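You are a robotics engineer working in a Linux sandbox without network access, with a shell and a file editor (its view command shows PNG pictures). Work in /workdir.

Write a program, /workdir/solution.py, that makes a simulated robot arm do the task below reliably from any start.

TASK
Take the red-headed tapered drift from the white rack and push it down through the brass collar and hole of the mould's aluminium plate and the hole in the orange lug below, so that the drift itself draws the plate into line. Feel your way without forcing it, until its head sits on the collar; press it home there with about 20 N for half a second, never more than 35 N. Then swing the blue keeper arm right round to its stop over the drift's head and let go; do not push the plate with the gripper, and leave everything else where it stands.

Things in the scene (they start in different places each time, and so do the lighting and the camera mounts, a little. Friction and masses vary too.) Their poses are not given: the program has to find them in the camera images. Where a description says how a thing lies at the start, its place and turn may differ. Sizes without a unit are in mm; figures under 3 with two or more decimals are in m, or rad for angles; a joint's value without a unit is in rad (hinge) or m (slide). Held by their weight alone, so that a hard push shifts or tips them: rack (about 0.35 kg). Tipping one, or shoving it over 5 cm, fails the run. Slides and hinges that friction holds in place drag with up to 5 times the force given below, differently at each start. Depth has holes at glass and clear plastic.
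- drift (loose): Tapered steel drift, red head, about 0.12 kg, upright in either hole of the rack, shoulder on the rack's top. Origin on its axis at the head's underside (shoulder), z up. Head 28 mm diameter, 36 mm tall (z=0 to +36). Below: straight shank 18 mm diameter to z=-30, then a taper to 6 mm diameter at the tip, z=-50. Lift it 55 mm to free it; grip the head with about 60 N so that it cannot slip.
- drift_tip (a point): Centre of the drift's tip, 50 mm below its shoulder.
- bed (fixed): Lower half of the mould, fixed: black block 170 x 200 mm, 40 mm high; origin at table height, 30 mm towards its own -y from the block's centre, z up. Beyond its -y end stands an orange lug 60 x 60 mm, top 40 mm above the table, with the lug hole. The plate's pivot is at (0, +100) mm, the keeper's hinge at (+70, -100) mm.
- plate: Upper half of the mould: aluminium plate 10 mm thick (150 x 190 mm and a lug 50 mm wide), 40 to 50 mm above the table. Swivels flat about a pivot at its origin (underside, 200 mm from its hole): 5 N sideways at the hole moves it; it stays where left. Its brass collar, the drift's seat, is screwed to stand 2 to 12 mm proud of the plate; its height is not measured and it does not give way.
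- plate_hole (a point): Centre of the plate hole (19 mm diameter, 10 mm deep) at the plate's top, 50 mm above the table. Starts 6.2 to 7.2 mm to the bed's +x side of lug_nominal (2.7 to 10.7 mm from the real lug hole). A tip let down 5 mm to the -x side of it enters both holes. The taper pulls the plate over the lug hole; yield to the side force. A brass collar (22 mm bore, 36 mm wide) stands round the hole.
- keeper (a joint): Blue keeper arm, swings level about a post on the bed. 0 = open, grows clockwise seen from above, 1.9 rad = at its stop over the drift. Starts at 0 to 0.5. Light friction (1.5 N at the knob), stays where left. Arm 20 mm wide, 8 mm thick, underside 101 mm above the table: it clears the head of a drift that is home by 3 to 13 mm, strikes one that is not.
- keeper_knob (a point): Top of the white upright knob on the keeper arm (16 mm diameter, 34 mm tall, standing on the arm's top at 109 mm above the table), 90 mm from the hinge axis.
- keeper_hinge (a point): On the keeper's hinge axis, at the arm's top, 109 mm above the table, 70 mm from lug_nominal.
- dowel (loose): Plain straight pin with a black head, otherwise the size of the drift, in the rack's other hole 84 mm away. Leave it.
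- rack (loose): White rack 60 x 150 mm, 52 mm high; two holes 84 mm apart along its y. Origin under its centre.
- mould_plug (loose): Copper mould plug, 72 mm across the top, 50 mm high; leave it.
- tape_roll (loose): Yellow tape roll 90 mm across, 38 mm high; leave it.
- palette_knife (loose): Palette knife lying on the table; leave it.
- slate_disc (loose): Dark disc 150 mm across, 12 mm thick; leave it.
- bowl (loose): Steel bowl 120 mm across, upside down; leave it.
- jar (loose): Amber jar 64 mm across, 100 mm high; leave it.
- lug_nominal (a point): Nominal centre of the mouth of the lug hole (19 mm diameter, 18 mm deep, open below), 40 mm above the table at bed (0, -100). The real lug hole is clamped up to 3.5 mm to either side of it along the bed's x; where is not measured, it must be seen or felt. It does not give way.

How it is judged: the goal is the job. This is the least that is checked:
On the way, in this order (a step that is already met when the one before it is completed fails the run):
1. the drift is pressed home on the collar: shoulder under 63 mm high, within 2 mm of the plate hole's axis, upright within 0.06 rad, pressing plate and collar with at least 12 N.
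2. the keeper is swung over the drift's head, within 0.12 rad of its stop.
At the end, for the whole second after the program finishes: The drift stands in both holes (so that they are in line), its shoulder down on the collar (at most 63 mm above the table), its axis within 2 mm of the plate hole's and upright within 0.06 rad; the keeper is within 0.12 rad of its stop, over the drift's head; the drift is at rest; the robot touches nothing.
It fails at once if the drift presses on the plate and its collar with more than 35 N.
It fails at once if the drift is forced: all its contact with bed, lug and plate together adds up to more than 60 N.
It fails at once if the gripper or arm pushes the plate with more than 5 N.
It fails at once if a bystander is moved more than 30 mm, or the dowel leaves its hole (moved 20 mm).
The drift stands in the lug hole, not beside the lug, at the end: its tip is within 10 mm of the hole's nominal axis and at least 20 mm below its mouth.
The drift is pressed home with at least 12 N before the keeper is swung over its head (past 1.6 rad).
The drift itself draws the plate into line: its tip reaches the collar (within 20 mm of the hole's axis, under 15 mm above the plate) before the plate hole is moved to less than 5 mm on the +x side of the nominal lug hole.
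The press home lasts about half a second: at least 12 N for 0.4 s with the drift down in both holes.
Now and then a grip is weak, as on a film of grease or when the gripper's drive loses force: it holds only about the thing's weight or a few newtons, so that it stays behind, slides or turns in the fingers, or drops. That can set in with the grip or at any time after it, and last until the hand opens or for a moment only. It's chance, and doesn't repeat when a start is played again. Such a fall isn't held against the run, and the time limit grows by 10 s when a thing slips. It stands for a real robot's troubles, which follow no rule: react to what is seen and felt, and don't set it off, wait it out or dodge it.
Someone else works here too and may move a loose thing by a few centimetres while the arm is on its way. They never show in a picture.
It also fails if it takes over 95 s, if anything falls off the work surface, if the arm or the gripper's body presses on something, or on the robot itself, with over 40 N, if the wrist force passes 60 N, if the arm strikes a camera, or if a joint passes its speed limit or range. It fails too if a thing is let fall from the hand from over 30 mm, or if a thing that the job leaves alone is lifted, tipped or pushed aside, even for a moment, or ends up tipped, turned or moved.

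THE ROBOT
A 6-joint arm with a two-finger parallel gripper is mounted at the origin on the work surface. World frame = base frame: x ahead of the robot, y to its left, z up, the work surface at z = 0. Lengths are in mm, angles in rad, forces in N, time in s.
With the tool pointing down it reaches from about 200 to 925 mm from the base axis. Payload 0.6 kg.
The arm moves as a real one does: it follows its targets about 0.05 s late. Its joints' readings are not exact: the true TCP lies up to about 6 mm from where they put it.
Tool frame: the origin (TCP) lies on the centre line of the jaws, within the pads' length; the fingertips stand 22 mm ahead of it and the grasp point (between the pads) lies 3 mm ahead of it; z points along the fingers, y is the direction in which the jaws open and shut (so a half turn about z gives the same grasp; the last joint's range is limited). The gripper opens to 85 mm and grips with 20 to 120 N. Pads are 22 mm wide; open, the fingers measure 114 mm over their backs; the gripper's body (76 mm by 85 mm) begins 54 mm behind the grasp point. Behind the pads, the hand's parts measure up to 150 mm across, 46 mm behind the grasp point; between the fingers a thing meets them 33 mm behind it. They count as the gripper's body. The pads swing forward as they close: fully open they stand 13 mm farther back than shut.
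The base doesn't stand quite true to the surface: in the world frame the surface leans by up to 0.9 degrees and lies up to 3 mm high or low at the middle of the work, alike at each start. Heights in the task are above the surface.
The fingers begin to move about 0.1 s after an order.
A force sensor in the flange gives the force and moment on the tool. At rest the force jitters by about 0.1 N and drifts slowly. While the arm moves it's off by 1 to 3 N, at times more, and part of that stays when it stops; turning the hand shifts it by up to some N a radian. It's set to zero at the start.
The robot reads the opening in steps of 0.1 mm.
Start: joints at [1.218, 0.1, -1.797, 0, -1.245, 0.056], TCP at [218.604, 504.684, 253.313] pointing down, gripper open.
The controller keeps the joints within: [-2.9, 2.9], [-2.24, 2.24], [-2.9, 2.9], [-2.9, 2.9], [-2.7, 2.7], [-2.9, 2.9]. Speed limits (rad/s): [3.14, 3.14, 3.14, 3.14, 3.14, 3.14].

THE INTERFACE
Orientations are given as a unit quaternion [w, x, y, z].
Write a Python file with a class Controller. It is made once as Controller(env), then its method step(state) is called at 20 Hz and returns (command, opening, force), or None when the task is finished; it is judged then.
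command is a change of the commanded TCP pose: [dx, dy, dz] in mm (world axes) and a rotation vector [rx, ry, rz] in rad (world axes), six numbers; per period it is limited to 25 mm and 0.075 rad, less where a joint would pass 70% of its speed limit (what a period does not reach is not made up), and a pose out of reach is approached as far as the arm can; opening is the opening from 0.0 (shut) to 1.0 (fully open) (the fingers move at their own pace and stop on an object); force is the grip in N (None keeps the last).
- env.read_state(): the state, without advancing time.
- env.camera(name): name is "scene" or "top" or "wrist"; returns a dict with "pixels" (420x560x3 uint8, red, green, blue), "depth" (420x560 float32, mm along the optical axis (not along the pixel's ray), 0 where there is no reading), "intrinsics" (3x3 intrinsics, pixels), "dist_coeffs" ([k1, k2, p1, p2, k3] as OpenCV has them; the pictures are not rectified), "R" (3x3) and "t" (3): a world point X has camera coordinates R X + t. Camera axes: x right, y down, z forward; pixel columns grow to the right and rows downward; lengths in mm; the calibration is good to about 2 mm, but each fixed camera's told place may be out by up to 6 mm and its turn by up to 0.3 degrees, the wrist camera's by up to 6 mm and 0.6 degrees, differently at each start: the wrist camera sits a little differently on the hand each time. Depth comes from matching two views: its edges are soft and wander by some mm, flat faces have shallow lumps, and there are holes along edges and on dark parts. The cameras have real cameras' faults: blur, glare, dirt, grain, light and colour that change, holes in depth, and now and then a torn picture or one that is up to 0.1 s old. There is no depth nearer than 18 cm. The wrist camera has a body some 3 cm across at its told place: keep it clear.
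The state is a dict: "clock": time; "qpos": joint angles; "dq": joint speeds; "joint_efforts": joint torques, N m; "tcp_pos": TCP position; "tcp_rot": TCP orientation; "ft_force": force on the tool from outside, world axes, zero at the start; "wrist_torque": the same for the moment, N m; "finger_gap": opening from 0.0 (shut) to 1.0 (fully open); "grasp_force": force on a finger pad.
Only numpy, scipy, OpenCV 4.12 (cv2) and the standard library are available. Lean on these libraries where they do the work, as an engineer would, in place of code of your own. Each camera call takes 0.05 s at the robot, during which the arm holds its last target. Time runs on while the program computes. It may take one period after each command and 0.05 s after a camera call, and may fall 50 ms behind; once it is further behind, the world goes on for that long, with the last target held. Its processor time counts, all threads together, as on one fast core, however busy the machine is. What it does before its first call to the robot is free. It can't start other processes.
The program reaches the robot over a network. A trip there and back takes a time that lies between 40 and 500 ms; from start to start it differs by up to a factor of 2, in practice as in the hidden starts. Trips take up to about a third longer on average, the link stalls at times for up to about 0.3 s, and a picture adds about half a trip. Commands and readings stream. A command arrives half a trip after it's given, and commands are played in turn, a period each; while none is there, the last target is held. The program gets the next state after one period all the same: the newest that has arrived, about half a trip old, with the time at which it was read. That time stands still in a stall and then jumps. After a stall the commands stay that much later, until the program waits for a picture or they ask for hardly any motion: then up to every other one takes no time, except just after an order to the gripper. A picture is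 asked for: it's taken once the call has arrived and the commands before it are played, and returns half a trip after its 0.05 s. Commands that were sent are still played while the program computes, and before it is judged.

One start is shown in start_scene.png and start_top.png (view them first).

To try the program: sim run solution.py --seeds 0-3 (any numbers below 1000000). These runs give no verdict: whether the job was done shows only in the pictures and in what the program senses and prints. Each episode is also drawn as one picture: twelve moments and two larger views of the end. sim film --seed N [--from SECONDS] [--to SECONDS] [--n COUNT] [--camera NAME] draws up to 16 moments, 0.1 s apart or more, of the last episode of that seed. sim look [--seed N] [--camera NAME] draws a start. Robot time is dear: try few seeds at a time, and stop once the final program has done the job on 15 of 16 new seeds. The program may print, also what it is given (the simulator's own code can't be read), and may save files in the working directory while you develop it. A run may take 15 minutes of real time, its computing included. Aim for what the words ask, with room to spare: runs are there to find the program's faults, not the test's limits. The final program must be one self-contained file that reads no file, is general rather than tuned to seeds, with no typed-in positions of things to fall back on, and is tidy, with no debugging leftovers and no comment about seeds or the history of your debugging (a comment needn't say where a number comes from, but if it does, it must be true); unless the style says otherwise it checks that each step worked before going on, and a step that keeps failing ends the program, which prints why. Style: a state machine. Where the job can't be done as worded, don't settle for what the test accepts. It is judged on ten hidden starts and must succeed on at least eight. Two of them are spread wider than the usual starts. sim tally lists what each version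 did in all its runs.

View /workdir/start_scene.png

View /workdir/start_top.png

```bash
cd /workdir; ls -la; sim --help; sim run --help; sim look --help; sim film --help; nproc; python3 -V
```

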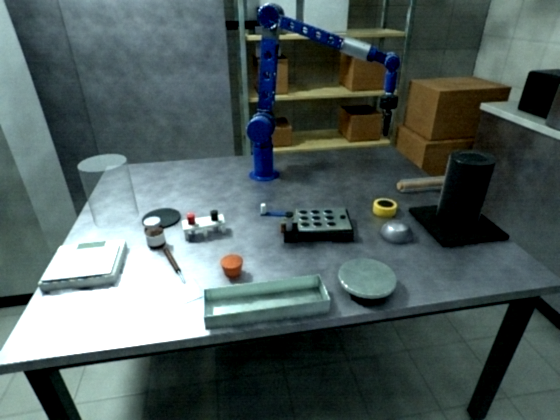

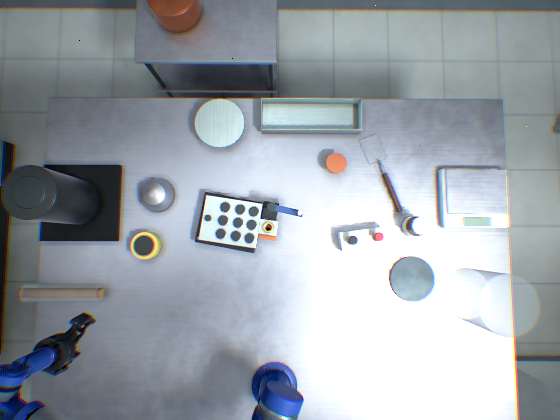

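```text
total 552
drwxr-xr-x  3 agent agent   4096 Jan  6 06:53 .
drwxr-xr-x 23 root  root    4096 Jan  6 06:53 ..
drwxr-xr-x  2 agent agent   4096 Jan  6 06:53 pics
-rw-r--r--  1 agent agent 291655 Jan  1  1970 start_scene.png
-rw-r--r--  1 agent agent 255199 Jan  1  1970 start_top.png
usage: sim [-h] {run,look,film,tally} ...

positional arguments:
  {run,look,film,tally}

options:
  -h, --help            show this help message and exit
usage: sim run [-h] [--seeds SEEDS] [--film] program

positional arguments:
  program

options:
  -h, --help     show this help message and exit
  --seeds SEEDS
  --film
usage: sim look [-h] [--seed SEED] [--camera CAMERA]

options:
  -h, --help       show this help message and exit
  --seed SEED
  --camera CAMERA
usage: sim film [-h] [--seed SEED] [--from START] [--to STOP] [--n N]
                [--camera CAMERA]

options:
  -h, --help       show this help message and exit
  --seed SEED
  --from START
  --to STOP
  --n N
  --camera CAMERA
4
Python 3.13.15
```

```bash
cd /workdir; for s in 1 2 3; do sim look --seed $s --camera top; done; sim look --seed 1 --camera wrist; sim look --seed 1; ls pics; sim tally
```

```text
picture: /workdir/pics/look_1.png
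picture: /workdir/pics/look_2.png
picture: /workdir/pics/look_3.png
picture: /workdir/pics/look_4.png
picture: /workdir/pics/look_5.png
look_1.png
look_2.png
look_3.png
look_4.png
look_5.png
no runs yet
```

```bash
cd /workdir; python3 -c "
import cv2,numpy as np
ims=[cv2.imread(f'pics/look_{i}.png') for i in range(1,6)]
print([i.shape for i in ims])
cv2.imwrite('m.png',np.vstack([np.hstack(ims[:2]),np.hstack(ims[2:4])]))
a=cv2.imread('start_top.png')[170:280,180:420]
b=cv2.imread('start_scene.png')[180:290,150:390]
cv2.imwrite('z.png',cv2.resize(np.vstack([a,b]),None,fx=5,fy=5,interpolation=cv2.INTER_CUBIC))
"
```

View /workdir/m.png

View /workdir/z.png

```text
[(420, 560, 3), (420, 560, 3), (420, 560, 3), (420, 560, 3), (420, 560, 3)]
```

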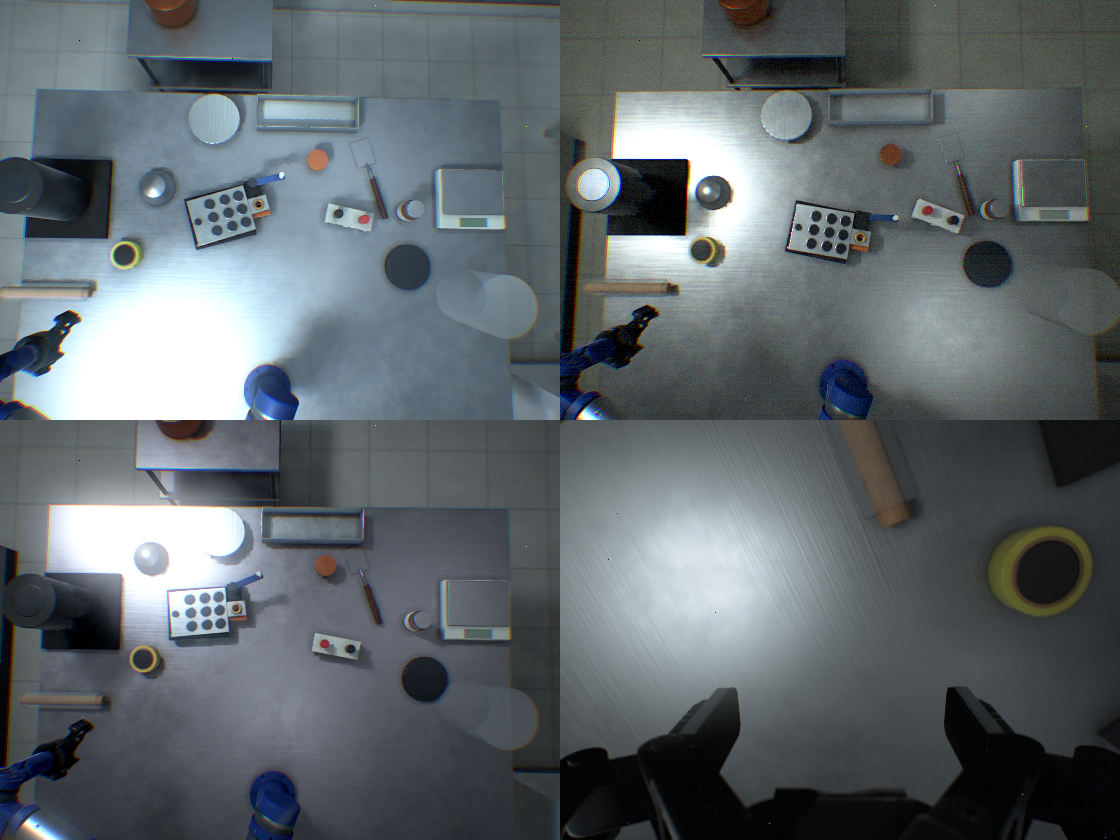

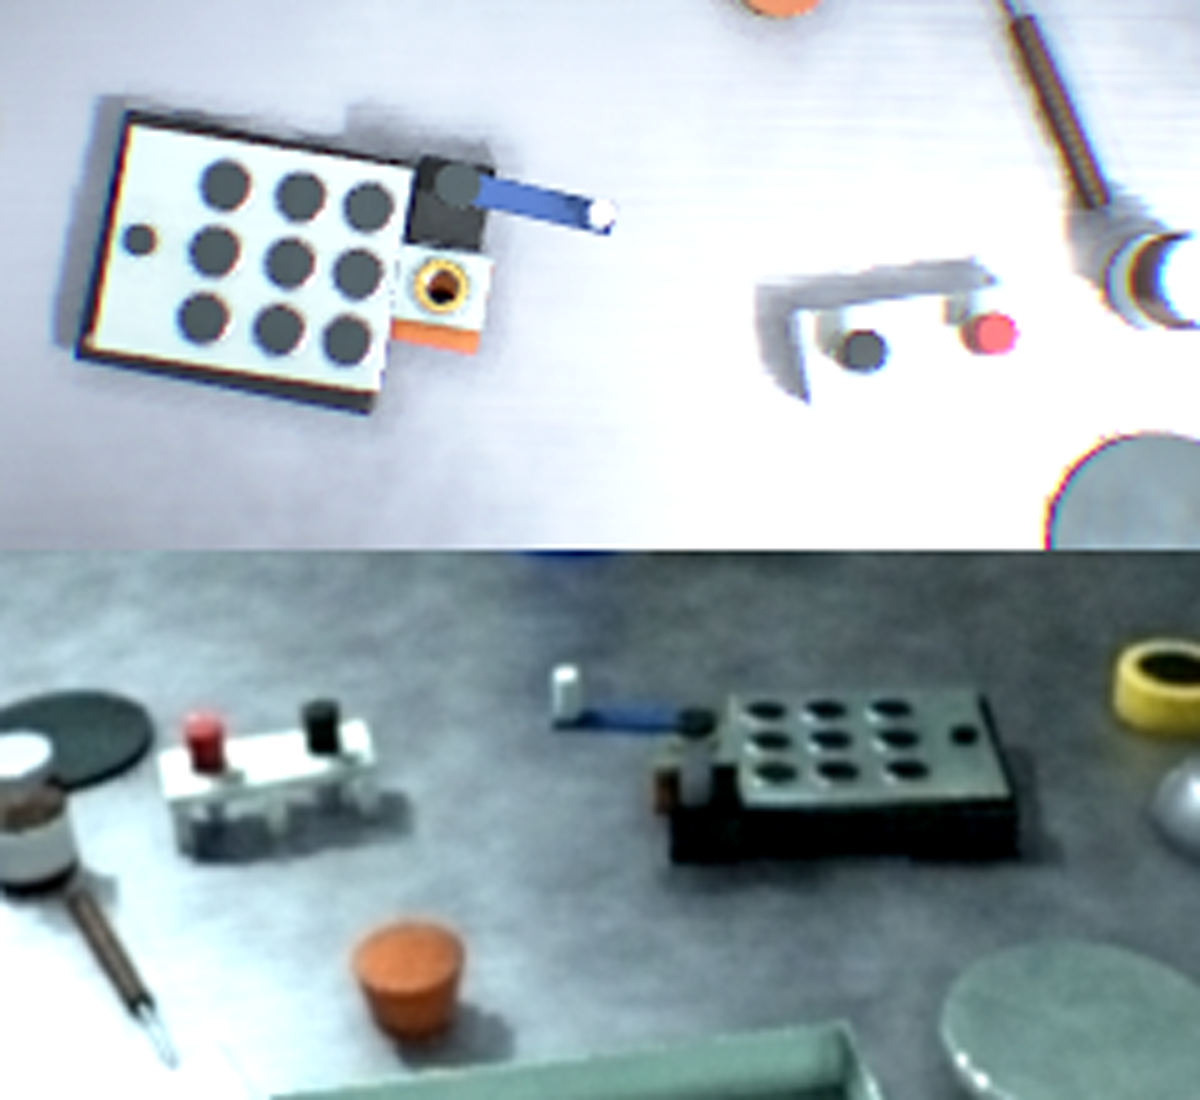

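```bash
cd /workdir; mkdir -p d; cat > probe0.py <<'E'
import numpy as np, pickle, os, time
class Controller:
    def __init__(s, env): s.env=env; s.n=0
    def step(s, st):
        s.n+=1
        if s.n<4:
            print(st['clock']); return [0]*6,1.0,None
        out={}
        for c in ('top','scene','wrist'):
            out[c]=s.env.camera(c); print(c, s.env.read_state()['clock'])
        out['st']=st
        k=len([f for f in os.listdir('/workdir/d') if f.startswith('p0')])
        pickle.dump(out,open(f'/workdir/d/p0_{k}_{int(abs(out["top"]["t"][0])*1000)}.pkl','wb'))
        return None
E
time sim run probe0.py --seeds 0-7; ls d
```

```text
seed 0: ran (1.94 s)
  peaks (forces smoothed over 0.04 s; joint_speed as a share of its limit): {'wrist_N': 0.03, 'joint_speed': 0.0}
  printed:
    0.0
    0.0083
    0.0667
    top 0.2667
    scene 0.45
    wrist 0.6
seed 1: ran (1.97 s)
  peaks (forces smoothed over 0.04 s; joint_speed as a share of its limit): {'wrist_N': 0.03, 'joint_speed': 0.0}
  printed:
    0.0
    0.0083
    0.0667
    top 0.2833
    scene 0.4583
    wrist 0.625
seed 2: ran (2.0 s)
  peaks (forces smoothed over 0.04 s; joint_speed as a share of its limit): {'wrist_N': 0.03, 'joint_speed': 0.0}
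  printed:
    0.0
    0.0
    0.0333
    top 0.3333
    scene 0.5167
    wrist 0.6667
seed 3: ran (1.94 s)
  peaks (forces smoothed over 0.04 s; joint_speed as a share of its limit): {'wrist_N': 0.03, 'joint_speed': 0.0}
  printed:
    0.0
    0.0167
    0.0667
    top 0.2833
    scene 0.45
    wrist 0.6083
seed 4: ran (1.97 s)
  peaks (forces smoothed over 0.04 s; joint_speed as a share of its limit): {'wrist_N': 0.03, 'joint_speed': 0.0}
  printed:
    0.0
    0.0083
    0.0583
    top 0.3
    scene 0.45
    wrist 0.6333
seed 5: ran (2.13 s)
  peaks (forces smoothed over 0.04 s; joint_speed as a share of its limit): {'wrist_N': 0.03, 'joint_speed': 0.0}
  printed:
    0.0
    0.0167
    0.0667
    top 0.475
    scene 0.625
    wrist 0.7917
seed 6: ran (1.92 s)
  peaks (forces smoothed over 0.04 s; joint_speed as a share of its limit): {'wrist_N': 0.03, 'joint_speed': 0.0}
  printed:
    0.0
    0.0167
    0.0583
    top 0.275
    scene 0.4333
    wrist 0.5917
seed 7: ran (1.94 s)
  peaks (forces smoothed over 0.04 s; joint_speed as a share of its limit): {'wrist_N': 0.03, 'joint_speed': 0.0}
  printed:
    0.0
    0.0083
    0.05
    top 0.2917
    scene 0.4333
    wrist 0.6
seed 0 drawn, picture: /workdir/pics/film_8_0.png
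seed 1 drawn, picture: /workdir/pics/film_8_1.png
seed 2 drawn, picture: /workdir/pics/film_8_2.png
seed 3 drawn, picture: /workdir/pics/film_8_3.png
seed 4 drawn, picture: /workdir/pics/film_8_4.png
seed 5 drawn, picture: /workdir/pics/film_8_5.png
seed 6 drawn, picture: /workdir/pics/film_8_6.png
seed 7 drawn, picture: /workdir/pics/film_8_7.png
8 run
p0_0_11732.pkl
p0_1_34365.pkl
p0_2_29121.pkl
p0_3_21502.pkl
p0_4_9429.pkl
p0_5_36831.pkl
p0_6_21801.pkl
p0_7_13448.pkl

real	0m14.905s
user	0m0.027s
sys	0m0.003s
```

```bash
cd /workdir; cat > v0.py <<'E'
import pickle,glob,cv2,numpy as np
from scipy.spatial.transform import Rotation as Ro
np.set_printoptions(precision=3,suppress=True)
rows=[]
for i,f in enumerate(sorted(glob.glob('d/p0*'))):
    o=pickle.load(open(f,'rb')); st=o['st']
    if i<2:
        print(st)
        for c in ('top','scene','wrist'):
            k=o[c]; print(c,k['intrinsics'],k['dist_coeffs'],k['R'],-k['R'].T@k['t'],k.keys())
    k=o['wrist']; q=st['tcp_rot']; T=Ro.from_quat([*q[1:],q[0]]).as_matrix()
    print('cam in tool',T.T@(-k['R'].T@k['t']-st['tcp_pos']),(T.T@k['R'].T).round(3).tolist())
    k=o['top']; v,u=np.mgrid[:420,:560]
    n=cv2.undistortPoints(np.stack([u,v],-1).reshape(-1,1,2).astype('f4'),k['intrinsics'],np.array(k['dist_coeffs'])).reshape(420,560,2)
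    P=(np.dstack([n,np.ones((420,560))])*k['depth'][...,None]-k['t'])@k['R']
    h=cv2.applyColorMap(np.clip((P[...,2]+20)*1.6,0,255).astype('u1'),cv2.COLORMAP_JET); h[k['depth']==0]=0
    rows.append(np.hstack([k['pixels'][130:290,140:440,::-1],h[130:290,140:440]]))
im=np.hstack([np.vstack(rows[:4]),np.vstack(rows[4:])])
cv2.imwrite('m.png',cv2.resize(im,None,fx=1.6,fy=1.6,interpolation=cv2.INTER_CUBIC))
E
python3 v0.py
```

View /workdir/m.png

```text
{'clock': 0.0333, 'qpos': array([ 1.218,  0.1  , -1.797,  0.   , -1.245,  0.056]), 'dq': array([ 0.   , -0.001,  0.003, -0.001,  0.   ,  0.   ]), 'joint_efforts': array([  0.138, -18.896,  14.909,  -0.41 ,   0.039,  -0.025]), 'tcp_pos': array([218.586, 504.664, 253.296]), 'tcp_rot': array([ 0.   ,  0.836,  0.549, -0.   ]), 'ft_force': array([-0.279, -0.155,  0.046]), 'wrist_torque': array([-0.001, -0.002, -0.005]), 'grasp_force': 0.0, 'finger_gap': 1.0001170960187353}
top [[372.374   0.    279.618]
 [  0.    372.374 209.649]
 [  0.      0.      1.   ]] [0. 0. 0. 0. 0.] [[ 0.003 -1.    -0.02 ]
 [-0.995 -0.001 -0.096]
 [ 0.096  0.02  -0.995]] [ 439.972  -11.483 1239.517] dict_keys(['pixels', 'depth', 'intrinsics', 'dist_coeffs', 'R', 't'])
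scene [[372.89   0.   279.5 ]
 [  0.   372.89 209.5 ]
 [  0.     0.     1.  ]] [-0.05  0.06  0.    0.    0.  ] [[ 0.168  0.986  0.007]
 [ 0.491 -0.078 -0.868]
 [-0.855  0.149 -0.497]] [1650.492 -189.543  754.073] dict_keys(['pixels', 'depth', 'intrinsics', 'dist_coeffs', 'R', 't'])
wrist [[343.516   0.    284.461]
 [  0.    343.009 209.115]
 [  0.      0.      1.   ]] [-0.051  0.064  0.     0.002 -0.022] [[ 0.918 -0.397  0.   ]
 [-0.383 -0.887  0.259]
 [-0.103 -0.238 -0.966]] [241.409 567.44  373.844] dict_keys(['pixels', 'depth', 'intrinsics', 'dist_coeffs', 'R', 't'])
cam in tool [  66.663   -4.018 -120.554] [[0.001, -0.966, -0.259], [1.0, 0.001, 0.0], [-0.0, -0.259, 0.966]]
{'clock': 0.1167, 'qpos': array([ 1.218,  0.1  , -1.797,  0.   , -1.245,  0.056]), 'dq': array([ 0.   ,  0.002, -0.   , -0.   , -0.002, -0.   ]), 'joint_efforts': array([  0.137, -18.927,  14.935,  -0.36 ,   0.071,  -0.005]), 'tcp_pos': array([218.587, 504.664, 253.3  ]), 'tcp_rot': array([ 0.   ,  0.836,  0.549, -0.   ]), 'ft_force': array([ 0.243, -0.017, -0.053]), 'wrist_torque': array([0.003, 0.002, 0.002]), 'grasp_force': 0.0, 'finger_gap': 1.0001170960187353}
top [[372.374   0.    279.618]
 [  0.    372.374 209.649]
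 [  0.      0.      1.   ]] [0. 0. 0. 0. 0.] [[ 0.014 -0.999  0.037]
 [-0.995 -0.018 -0.103]
 [ 0.103 -0.035 -0.994]] [ 442.164   17.16  1237.969] dict_keys(['pixels', 'depth', 'intrinsics', 'dist_coeffs', 'R', 't'])
scene [[372.89   0.   279.5 ]
 [  0.   372.89 209.5 ]
 [  0.     0.     1.  ]] [-0.05  0.06  0.    0.    0.  ] [[ 0.173  0.985 -0.027]
 [ 0.509 -0.112 -0.854]
 [-0.843  0.134 -0.52 ]] [1662.077 -194.967  760.132] dict_keys(['pixels', 'depth', 'intrinsics', 'dist_coeffs', 'R', 't'])
wrist [[343.516   0.    284.461]
 [  0.    343.009 209.115]
 [  0.      0.      1.   ]] [-0.051  0.064  0.     0.002 -0.022] [[ 0.918 -0.397  0.   ]
 [-0.383 -0.887  0.259]
 [-0.103 -0.238 -0.966]] [241.421 567.446 373.837] dict_keys(['pixels', 'depth', 'intrinsics', 'dist_coeffs', 'R', 't'])
cam in tool [  66.675   -4.011 -120.542] [[0.001, -0.966, -0.259], [1.0, 0.001, 0.0], [-0.0, -0.259, 0.966]]
cam in tool [  66.671   -4.011 -120.538] [[0.001, -0.966, -0.259], [1.0, 0.001, 0.0], [-0.0, -0.259, 0.966]]
cam in tool [  66.673   -4.009 -120.528] [[0.001, -0.966, -0.259], [1.0, 0.001, 0.0], [-0.0, -0.259, 0.966]]
cam in tool [  66.677   -4.006 -120.532] [[0.001, -0.966, -0.259], [1.0, 0.001, 0.0], [-0.0, -0.259, 0.966]]
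cam in tool [  66.671   -4.007 -120.537] [[0.001, -0.966, -0.259], [1.0, 0.001, 0.0], [-0.0, -0.259, 0.966]]
cam in tool [  66.661   -4.017 -120.541] [[0.001, -0.966, -0.259], [1.0, 0.001, 0.0], [-0.0, -0.259, 0.966]]
cam in tool [  66.677   -4.008 -120.553] [[0.001, -0.966, -0.259], [1.0, 0.001, 0.0], [-0.0, -0.259, 0.966]]
```

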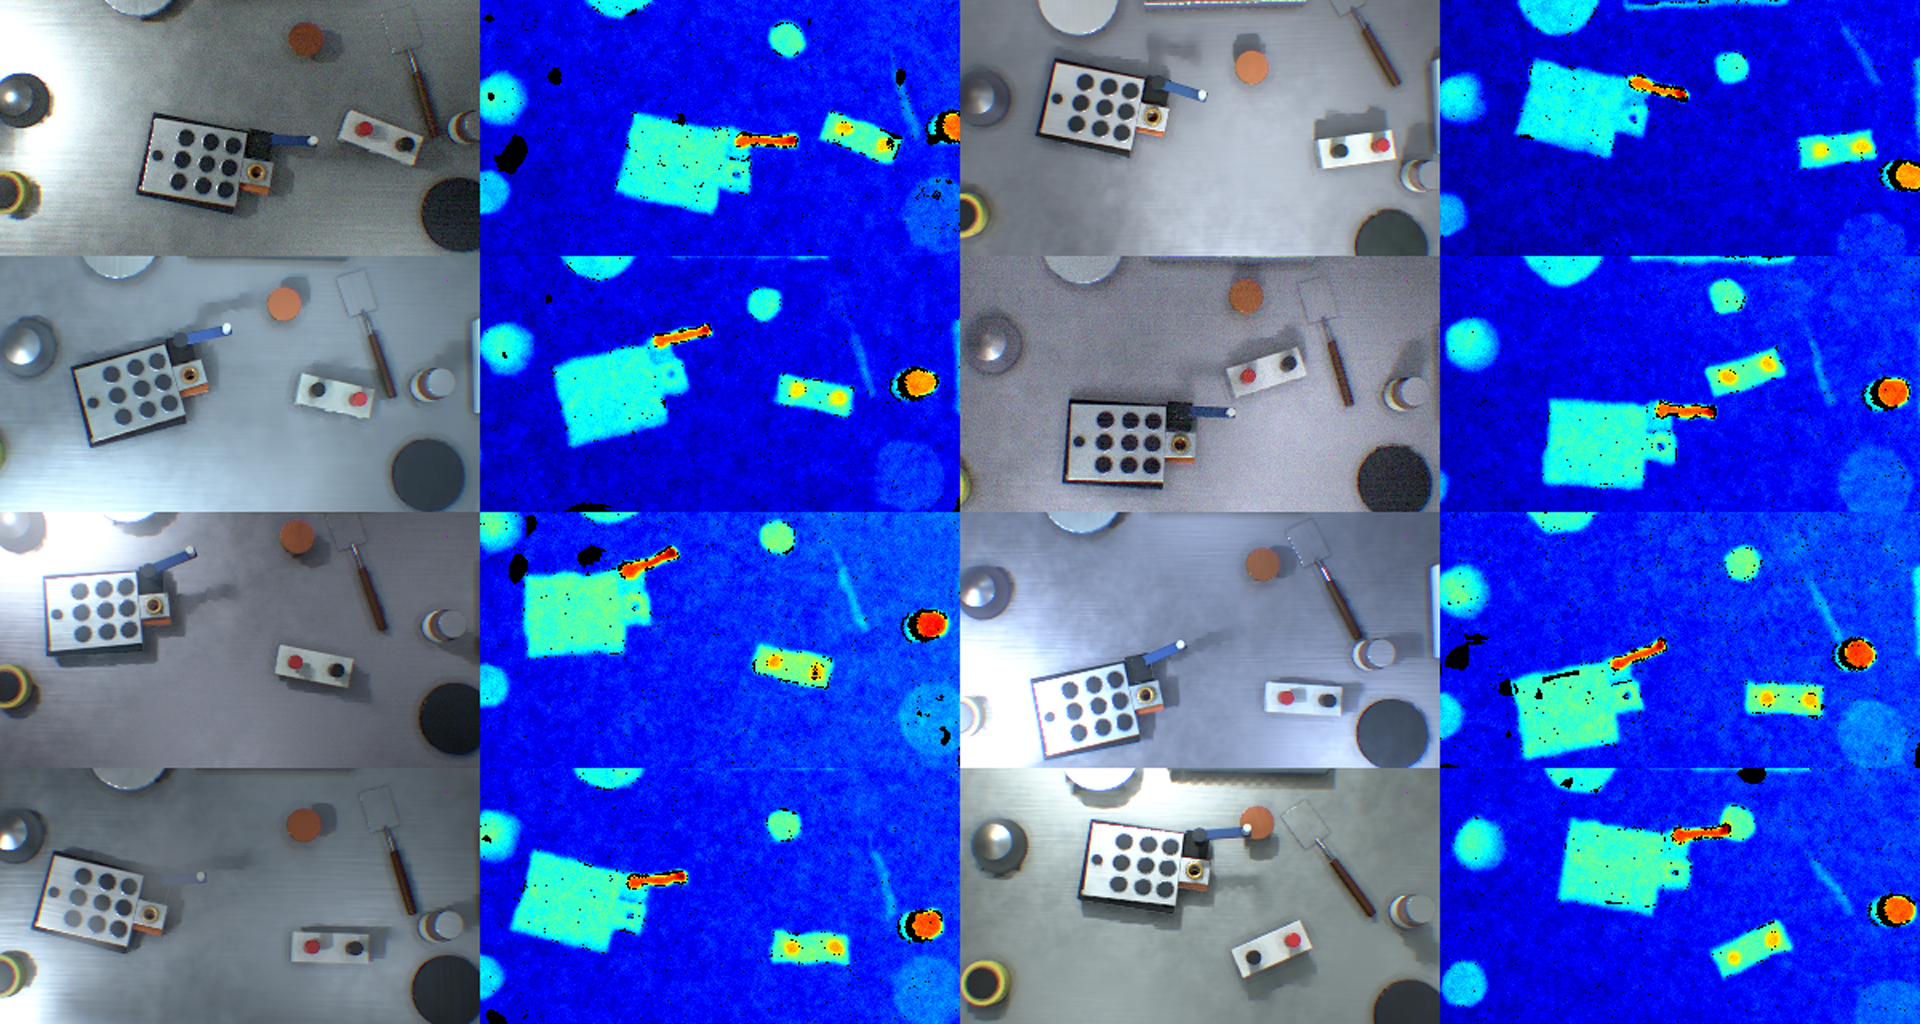

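```bash
cd /workdir; cat > co.py <<'E'
import numpy as np, cv2
from scipy.spatial.transform import Rotation as Ro
def rays(k):
    v,u=np.mgrid[:420,:560]
    n=cv2.undistortPoints(np.stack([u,v],-1).reshape(-1,1,2).astype('f4'),k['intrinsics'],np.array(k['dist_coeffs'],float)).reshape(420,560,2)
    return np.dstack([n,np.ones((420,560))])
def cloud(k): return (rays(k)*k['depth'][...,None]-k['t'])@k['R']
def plane(P,ok):
    p=P[::4,::4][ok[::4,::4]]; p=p[np.abs(p[:,2])<25]
    A=np.c_[p[:,:2],np.ones(len(p))]; m=np.ones(len(p),bool)
    for tol in (12,8,5,5):
        c=np.linalg.lstsq(A[m],p[m,2],rcond=None)[0]; m=np.abs(A@c-p[:,2])<tol
    return c
C=4.; X0,Y0=100,-600; NX,NY=220,300
def survey(k):
    P=cloud(k); ok=k['depth']>0; c=plane(P,ok)
    H=P[...,2]-P[...,:2]@c[:2]-c[2]
    i=((P[...,0]-X0)/C).round().astype(int); j=((P[...,1]-Y0)/C).round().astype(int)
    m=ok&(i>=0)&(i<NX)&(j>=0)&(j<NY)
    G=np.full((NX,NY),-99,'f4'); np.maximum.at(G,(i[m],j[m]),H[m])
    G=np.where(G<-90,cv2.medianBlur(G,3),G); G=np.clip(G,0,70).astype('f4')
    best=(1e18,)
    r=np.arange(-42,43)*C; gx,gy=np.meshgrid(r,r,indexing='ij')
    def tryy(a):
        x=gx*np.cos(a)+gy*np.sin(a); y=-gx*np.sin(a)+gy*np.cos(a)
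        T=np.zeros(x.shape,'f4')
        T[(abs(x)<85)&(y>-70)&(y<130)]=48; T[(x>-30)&(x<85)&(y>-128)&(y<=-70)]=48; T[np.hypot(x-70,y+100)<14]=70
        S=cv2.matchTemplate(G,T,cv2.TM_CCOEFF_NORMED); _,s,_,(jj,ii)=cv2.minMaxLoc(S)
        return s,a,X0+(ii+42)*C,Y0+(jj+42)*C
    b=max(tryy(a) for a in np.radians(np.arange(-180,180,10)))
    b=max(tryy(b[1]+a) for a in np.radians(np.arange(-6,7,2)))
    px=cv2.GaussianBlur(k['pixels'].astype('f4'),(0,0),1.2)
    red=(px[...,0]-px[...,1]-2*np.abs(px[...,1]-px[...,2]))/(px[...,0]+30)
    Hs=np.where(ok,H,0).astype('f4'); Hs=cv2.dilate(cv2.medianBlur(Hs,3),np.ones((5,5)))
    red[(Hs<62)|(Hs>105)|~m]=0
    red=cv2.GaussianBlur(red,(0,0),2); _,s,_,(u,v)=cv2.minMaxLoc(red)
    o=-k['R'].T@k['t']; d=rays(k)[v,u]@k['R']; p=o+d*(88-o[2])/d[2]
    return c,b,(s,p)
if __name__=='__main__':
    import pickle,glob,time
    np.set_printoptions(precision=4,suppress=True)
    for f in sorted(glob.glob('d/p0*')):
        t=time.process_time(); print(*survey(pickle.load(open(f,'rb'))['top']),time.process_time()-t)
E
python3 co.py | sed 's/np.float64//g'
cat co.py | sed '/^if __name__/,$d' > probe1.py; cat >> probe1.py <<'E'
import pickle
def down(yaw): return Ro.from_euler('z',yaw)*Ro.from_euler('x',np.pi)
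class Controller:
    def __init__(s,env): s.env=env; s.g=None; s.o=1.0; s.f=60; s.log=[]; s.shots=[]
    def step(s,st):
        s.st=st; s.log.append(st)
        if s.g is None:
            s.p=st['tcp_pos'].copy(); q=st['tcp_rot']; s.r=Ro.from_quat([*q[1:],q[0]]); s.g=s.run()
        c=next(s.g,None)
        return None if c is None else (c,s.o,s.f)
    def move(s,p,r,v=300,w=1.2):
        d=np.array(p)-s.p; a=(r*s.r.inv()).as_rotvec()
        n=int(max(np.linalg.norm(d)/v,np.linalg.norm(a)/w)*20*1.5)+4
        u=np.linspace(0,1,n+1); u=np.diff(u*u*(3-2*u))
        for x in u: yield np.r_[d*x,a*x]
        s.p=np.array(p,float); s.r=r
    def wait(s,n):
        for _ in range(n): yield np.zeros(6)
    def shot(s,name):
        yield from s.wait(6)
        k=s.env.camera('wrist'); st=s.env.read_state(); s.shots.append((name,k,st))
        print(name,round(st['clock'],2),(st['tcp_pos']-s.p).round(2),st['qpos'].round(2),st['ft_force'].round(1))
    def run(s):
        k=s.env.camera('top'); c,(sc,a,x,y),(sr,dp)=survey(k)
        h=np.array([x,y])+np.array([[np.cos(a),-np.sin(a)],[np.sin(a),np.cos(a)]])@[6.7,-100]
        s.shots.append(('top',k,(c,a,h,dp)))
        yield from s.move([*h,220],down(a+np.pi/2)); yield from s.shot('m+hi')
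        yield from s.move([*h,140],down(a+np.pi/2)); yield from s.shot('m+lo')
        yield from s.move([*h,140],down(a)); yield from s.shot('m0lo')
        yield from s.move([*h,140],down(a-np.pi/2)); yield from s.shot('m-lo')
        yield from s.move([*h,220],down(a-np.pi/2)); yield from s.shot('m-hi')
        yield from s.move([*dp[:2],220],down(a-np.pi/2)); yield from s.shot('d-hi')
        yield from s.move([*dp[:2],160],down(a-np.pi/2)); yield from s.shot('d-lo')
        s.o=0.4; yield from s.wait(10); yield from s.shot('d-lo2')
        pickle.dump((s.shots,s.log),open(f'/workdir/d/p1_{int(abs(k["t"][0])*1000)}.pkl','wb'))
E
sim run probe1.py --seeds 0-3
```

```text
[ 0.0082 -0.01   -6.3954] (0.9277106523513794, (-0.20943951023931953), 480.0, 48.0) (0.4215278625488281, array([ 550.5067, -261.9759,   88.    ])) 0.18327231700000002
[ 0.0076 -0.0064 -9.8332] (0.9058472514152527, (0.2792526803190927), 552.0, 136.0) (0.3390827775001526, array([ 536.927 , -287.4847,   88.    ])) 0.08952599500000002
[ 0.0058 -0.0154  1.9787] (0.9060083031654358, (0.06981317007977317), 596.0, 224.0) (0.3825484812259674, array([ 498.9117, -162.4225,   88.    ])) 0.0884855040000001
[ 0.0054 -0.0116 -1.6549] (0.9119919538497925, (-0.24434609527920614), 544.0, 232.0) (0.3592183589935303, array([ 463.4088, -185.7875,   88.    ])) 0.09365528700000003
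[  0.0068  -0.01   -12.0717] (0.928162693977356, (-0.24434609527920614), 624.0, 136.0) (0.37828004360198975, array([ 531.8944, -414.3626,   88.    ])) 0.08915458399999987
[ 0.0099 -0.0142 -7.8553] (0.9188596606254578, (-0.03490658503988659), 456.0, 80.0) (0.40271201729774475, array([ 591.1359, -146.7715,   88.    ])) 0.09006255500000004
[ 0.0081 -0.0113 -0.8009] (0.8912593126296997, (0.17453292519943295), 420.0, 152.0) (0.2618063986301422, array([ 439.1399, -224.2639,   88.    ])) 0.08864532400000003
[ 0.0118 -0.0122 -6.1949] (0.9202598929405212, (-0.13962634015954636), 624.0, 84.0) (0.43871980905532837, array([ 482.8152, -208.5223,   88.    ])) 0.09050698499999998
seed 0: ran (16.31 s, 0.09 s of it while the program computed)
  peaks (forces smoothed over 0.04 s; joint_speed as a share of its limit): {'wrist_N': 1.14, 'joint_speed': 0.32}
  printed:
    m+hi 3.31 [-0.05 -0.1  -0.03] [ 0.31  0.11 -1.85  0.   -1.18 -1.02] [-1.3  0.5 -0.4]
    m+lo 4.37 [ 0.05  0.08 -0.01] [ 0.31  0.19 -1.92  0.   -1.02 -1.02] [-1.5  0.4 -0.7]
    m0lo 7.02 [0.05 0.08 0.08] [ 0.31  0.19 -1.92  0.   -1.02  0.55] [ 6.4 -7.9 -0.3]
    m-lo 9.65 [0.01 0.07 0.1 ] [ 0.31  0.19 -1.92  0.   -1.02  2.12] [ -1.9 -16.9   0.3]
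    m-hi 10.72 [-0.02 -0.01  0.06] [ 0.31  0.11 -1.85 -0.   -1.18  2.12] [ -1.9 -16.8  -0.2]
    d-hi 13.03 [-0.01  0.03  0.07] [-0.32  0.02 -1.95 -0.   -1.17  1.5 ] [ -1.6 -16.9  -0.3]
    d-lo 13.99 [ 0.07  0.09 -0.06] [-0.32  0.08 -2.01 -0.   -1.05  1.5 ] [ -2.3 -16.4   0.3]
    d-lo2 14.97 [0.05 0.14 0.02] [-0.32  0.08 -2.01 -0.   -1.05  1.5 ] [ -2.4 -16.5   0.1]
seed 1: ran (16.98 s, 0.08 s of it while the program computed)
  peaks (forces smoothed over 0.04 s; joint_speed as a share of its limit): {'wrist_N': 1.17, 'joint_speed': 0.32}
  printed:
    m+hi 3.85 [-0.05 -0.29  0.02] [ 0.12  0.2  -1.75 -0.   -1.19 -1.69] [ 2.4  4.1 -0.2]
    m+lo 4.94 [ 0.01  0.03 -0.02] [ 0.12  0.28 -1.82  0.   -1.04 -1.69] [2.5 3.4 0.5]
    m0lo 7.58 [0.04 0.03 0.03] [ 0.12  0.28 -1.82  0.   -1.04 -0.12] [-5.1 -0.9  0. ]
    m-lo 10.21 [-0.01  0.13  0.04] [ 0.12  0.28 -1.82  0.   -1.04  1.45] [-9.4  6.2  0. ]
    m-hi 11.3 [-0.03  0.06  0.08] [ 0.12  0.2  -1.75 -0.   -1.19  1.45] [-8.8  6.  -0.3]
    d-hi 13.65 [ 0.01  0.04 -0.09] [-0.44  0.25 -1.69 -0.   -1.2   0.89] [-8.1  6.9  0.2]
    d-lo 14.63 [ 0.05  0.09 -0.13] [-0.44  0.3  -1.75 -0.   -1.09  0.89] [-8.7  6.3 -0.3]
    d-lo2 15.64 [0.05 0.1  0.02] [-0.44  0.3  -1.75 -0.   -1.09  0.89] [-8.9  6.6 -0.2]
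seed 2: ran (16.47 s, 0.08 s of it while the program computed)
  peaks (forces smoothed over 0.04 s; joint_speed as a share of its limit): {'wrist_N': 1.15, 'joint_speed': 0.32}
  printed:
    m+hi 3.98 [-0.11 -0.16 -0.04] [-0.04 -0.05 -2.02 -0.   -1.17 -1.4 ] [0.2 0.3 0.6]
    m+lo 5.12 [0.07 0.02 0.04] [-0.04  0.04 -2.1  -0.   -1.   -1.4 ] [ 0.3 -0.1  0. ]
    m0lo 7.73 [0.02 0.02 0.04] [-0.04  0.04 -2.1  -0.   -1.    0.17] [-2.4 -0.9 -0.1]
    m-lo 10.36 [0.03 0.02 0.1 ] [-0.04  0.04 -2.1  -0.   -1.    1.74] [-3.6  1.  -0.1]
    m-hi 11.42 [-0.03  0.1   0.04] [-0.04 -0.05 -2.02 -0.   -1.17  1.74] [-3.5  1.3  0.3]
    d-hi 13.19 [ 0.09 -0.    0.06] [-0.39  0.25 -1.69 -0.   -1.2   1.39] [-4.1  0.9 -0.2]
    d-lo 14.17 [ 0.05  0.13 -0.1 ] [-0.39  0.3  -1.75 -0.   -1.09  1.39] [-3.5  1.3 -0.1]
    d-lo2 15.13 [0.06 0.13 0.01] [-0.39  0.3  -1.75 -0.   -1.09  1.39] [-3.7  1.3 -0.2]
seed 3: ran (16.72 s, 0.08 s of it while the program computed)
  peaks (forces smoothed over 0.04 s; joint_speed as a share of its limit): {'wrist_N': 1.15, 'joint_speed': 0.32}
  printed:
    m+hi 3.58 [ 0.01 -0.23 -0.01] [ 0.24  0.27 -1.66  0.   -1.21 -1.4 ] [-1.4  0.2 -0.7]
    m+lo 4.67 [ 0.01  0.04 -0.02] [ 0.25  0.35 -1.73  0.   -1.06 -1.4 ] [-1.5  0.2 -0.1]
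    m0lo 7.32 [0.04 0.05 0.03] [ 0.25  0.35 -1.73  0.   -1.06  0.18] [-0.2 -1.9 -0.8]
    m-lo 10.01 [0.04 0.05 0.09] [ 0.25  0.35 -1.73  0.   -1.06  1.75] [-1.7 -3.2 -0.5]
    m-hi 11.08 [-0.    0.02  0.12] [ 0.25  0.27 -1.66 -0.   -1.21  1.75] [-1.3 -2.8 -0.8]
    d-hi 13.29 [-0.1   0.03  0.09] [-0.26  0.07 -1.89 -0.   -1.18  1.25] [-1.7 -3.  -0.9]
    d-lo 14.26 [ 0.07  0.08 -0.07] [-0.26  0.13 -1.95 -0.   -1.06  1.25] [-2.  -2.7 -0.6]
    d-lo2 15.38 [0.04 0.14 0.02] [-0.26  0.13 -1.95 -0.   -1.06  1.25] [-2.  -2.9 -0.6]
seed 0 drawn, picture: /workdir/pics/film_12_0.png
seed 1 drawn, picture: /workdir/pics/film_12_1.png
seed 2 drawn, picture: /workdir/pics/film_12_2.png
seed 3 drawn, picture: /workdir/pics/film_12_3.png
4 run
```

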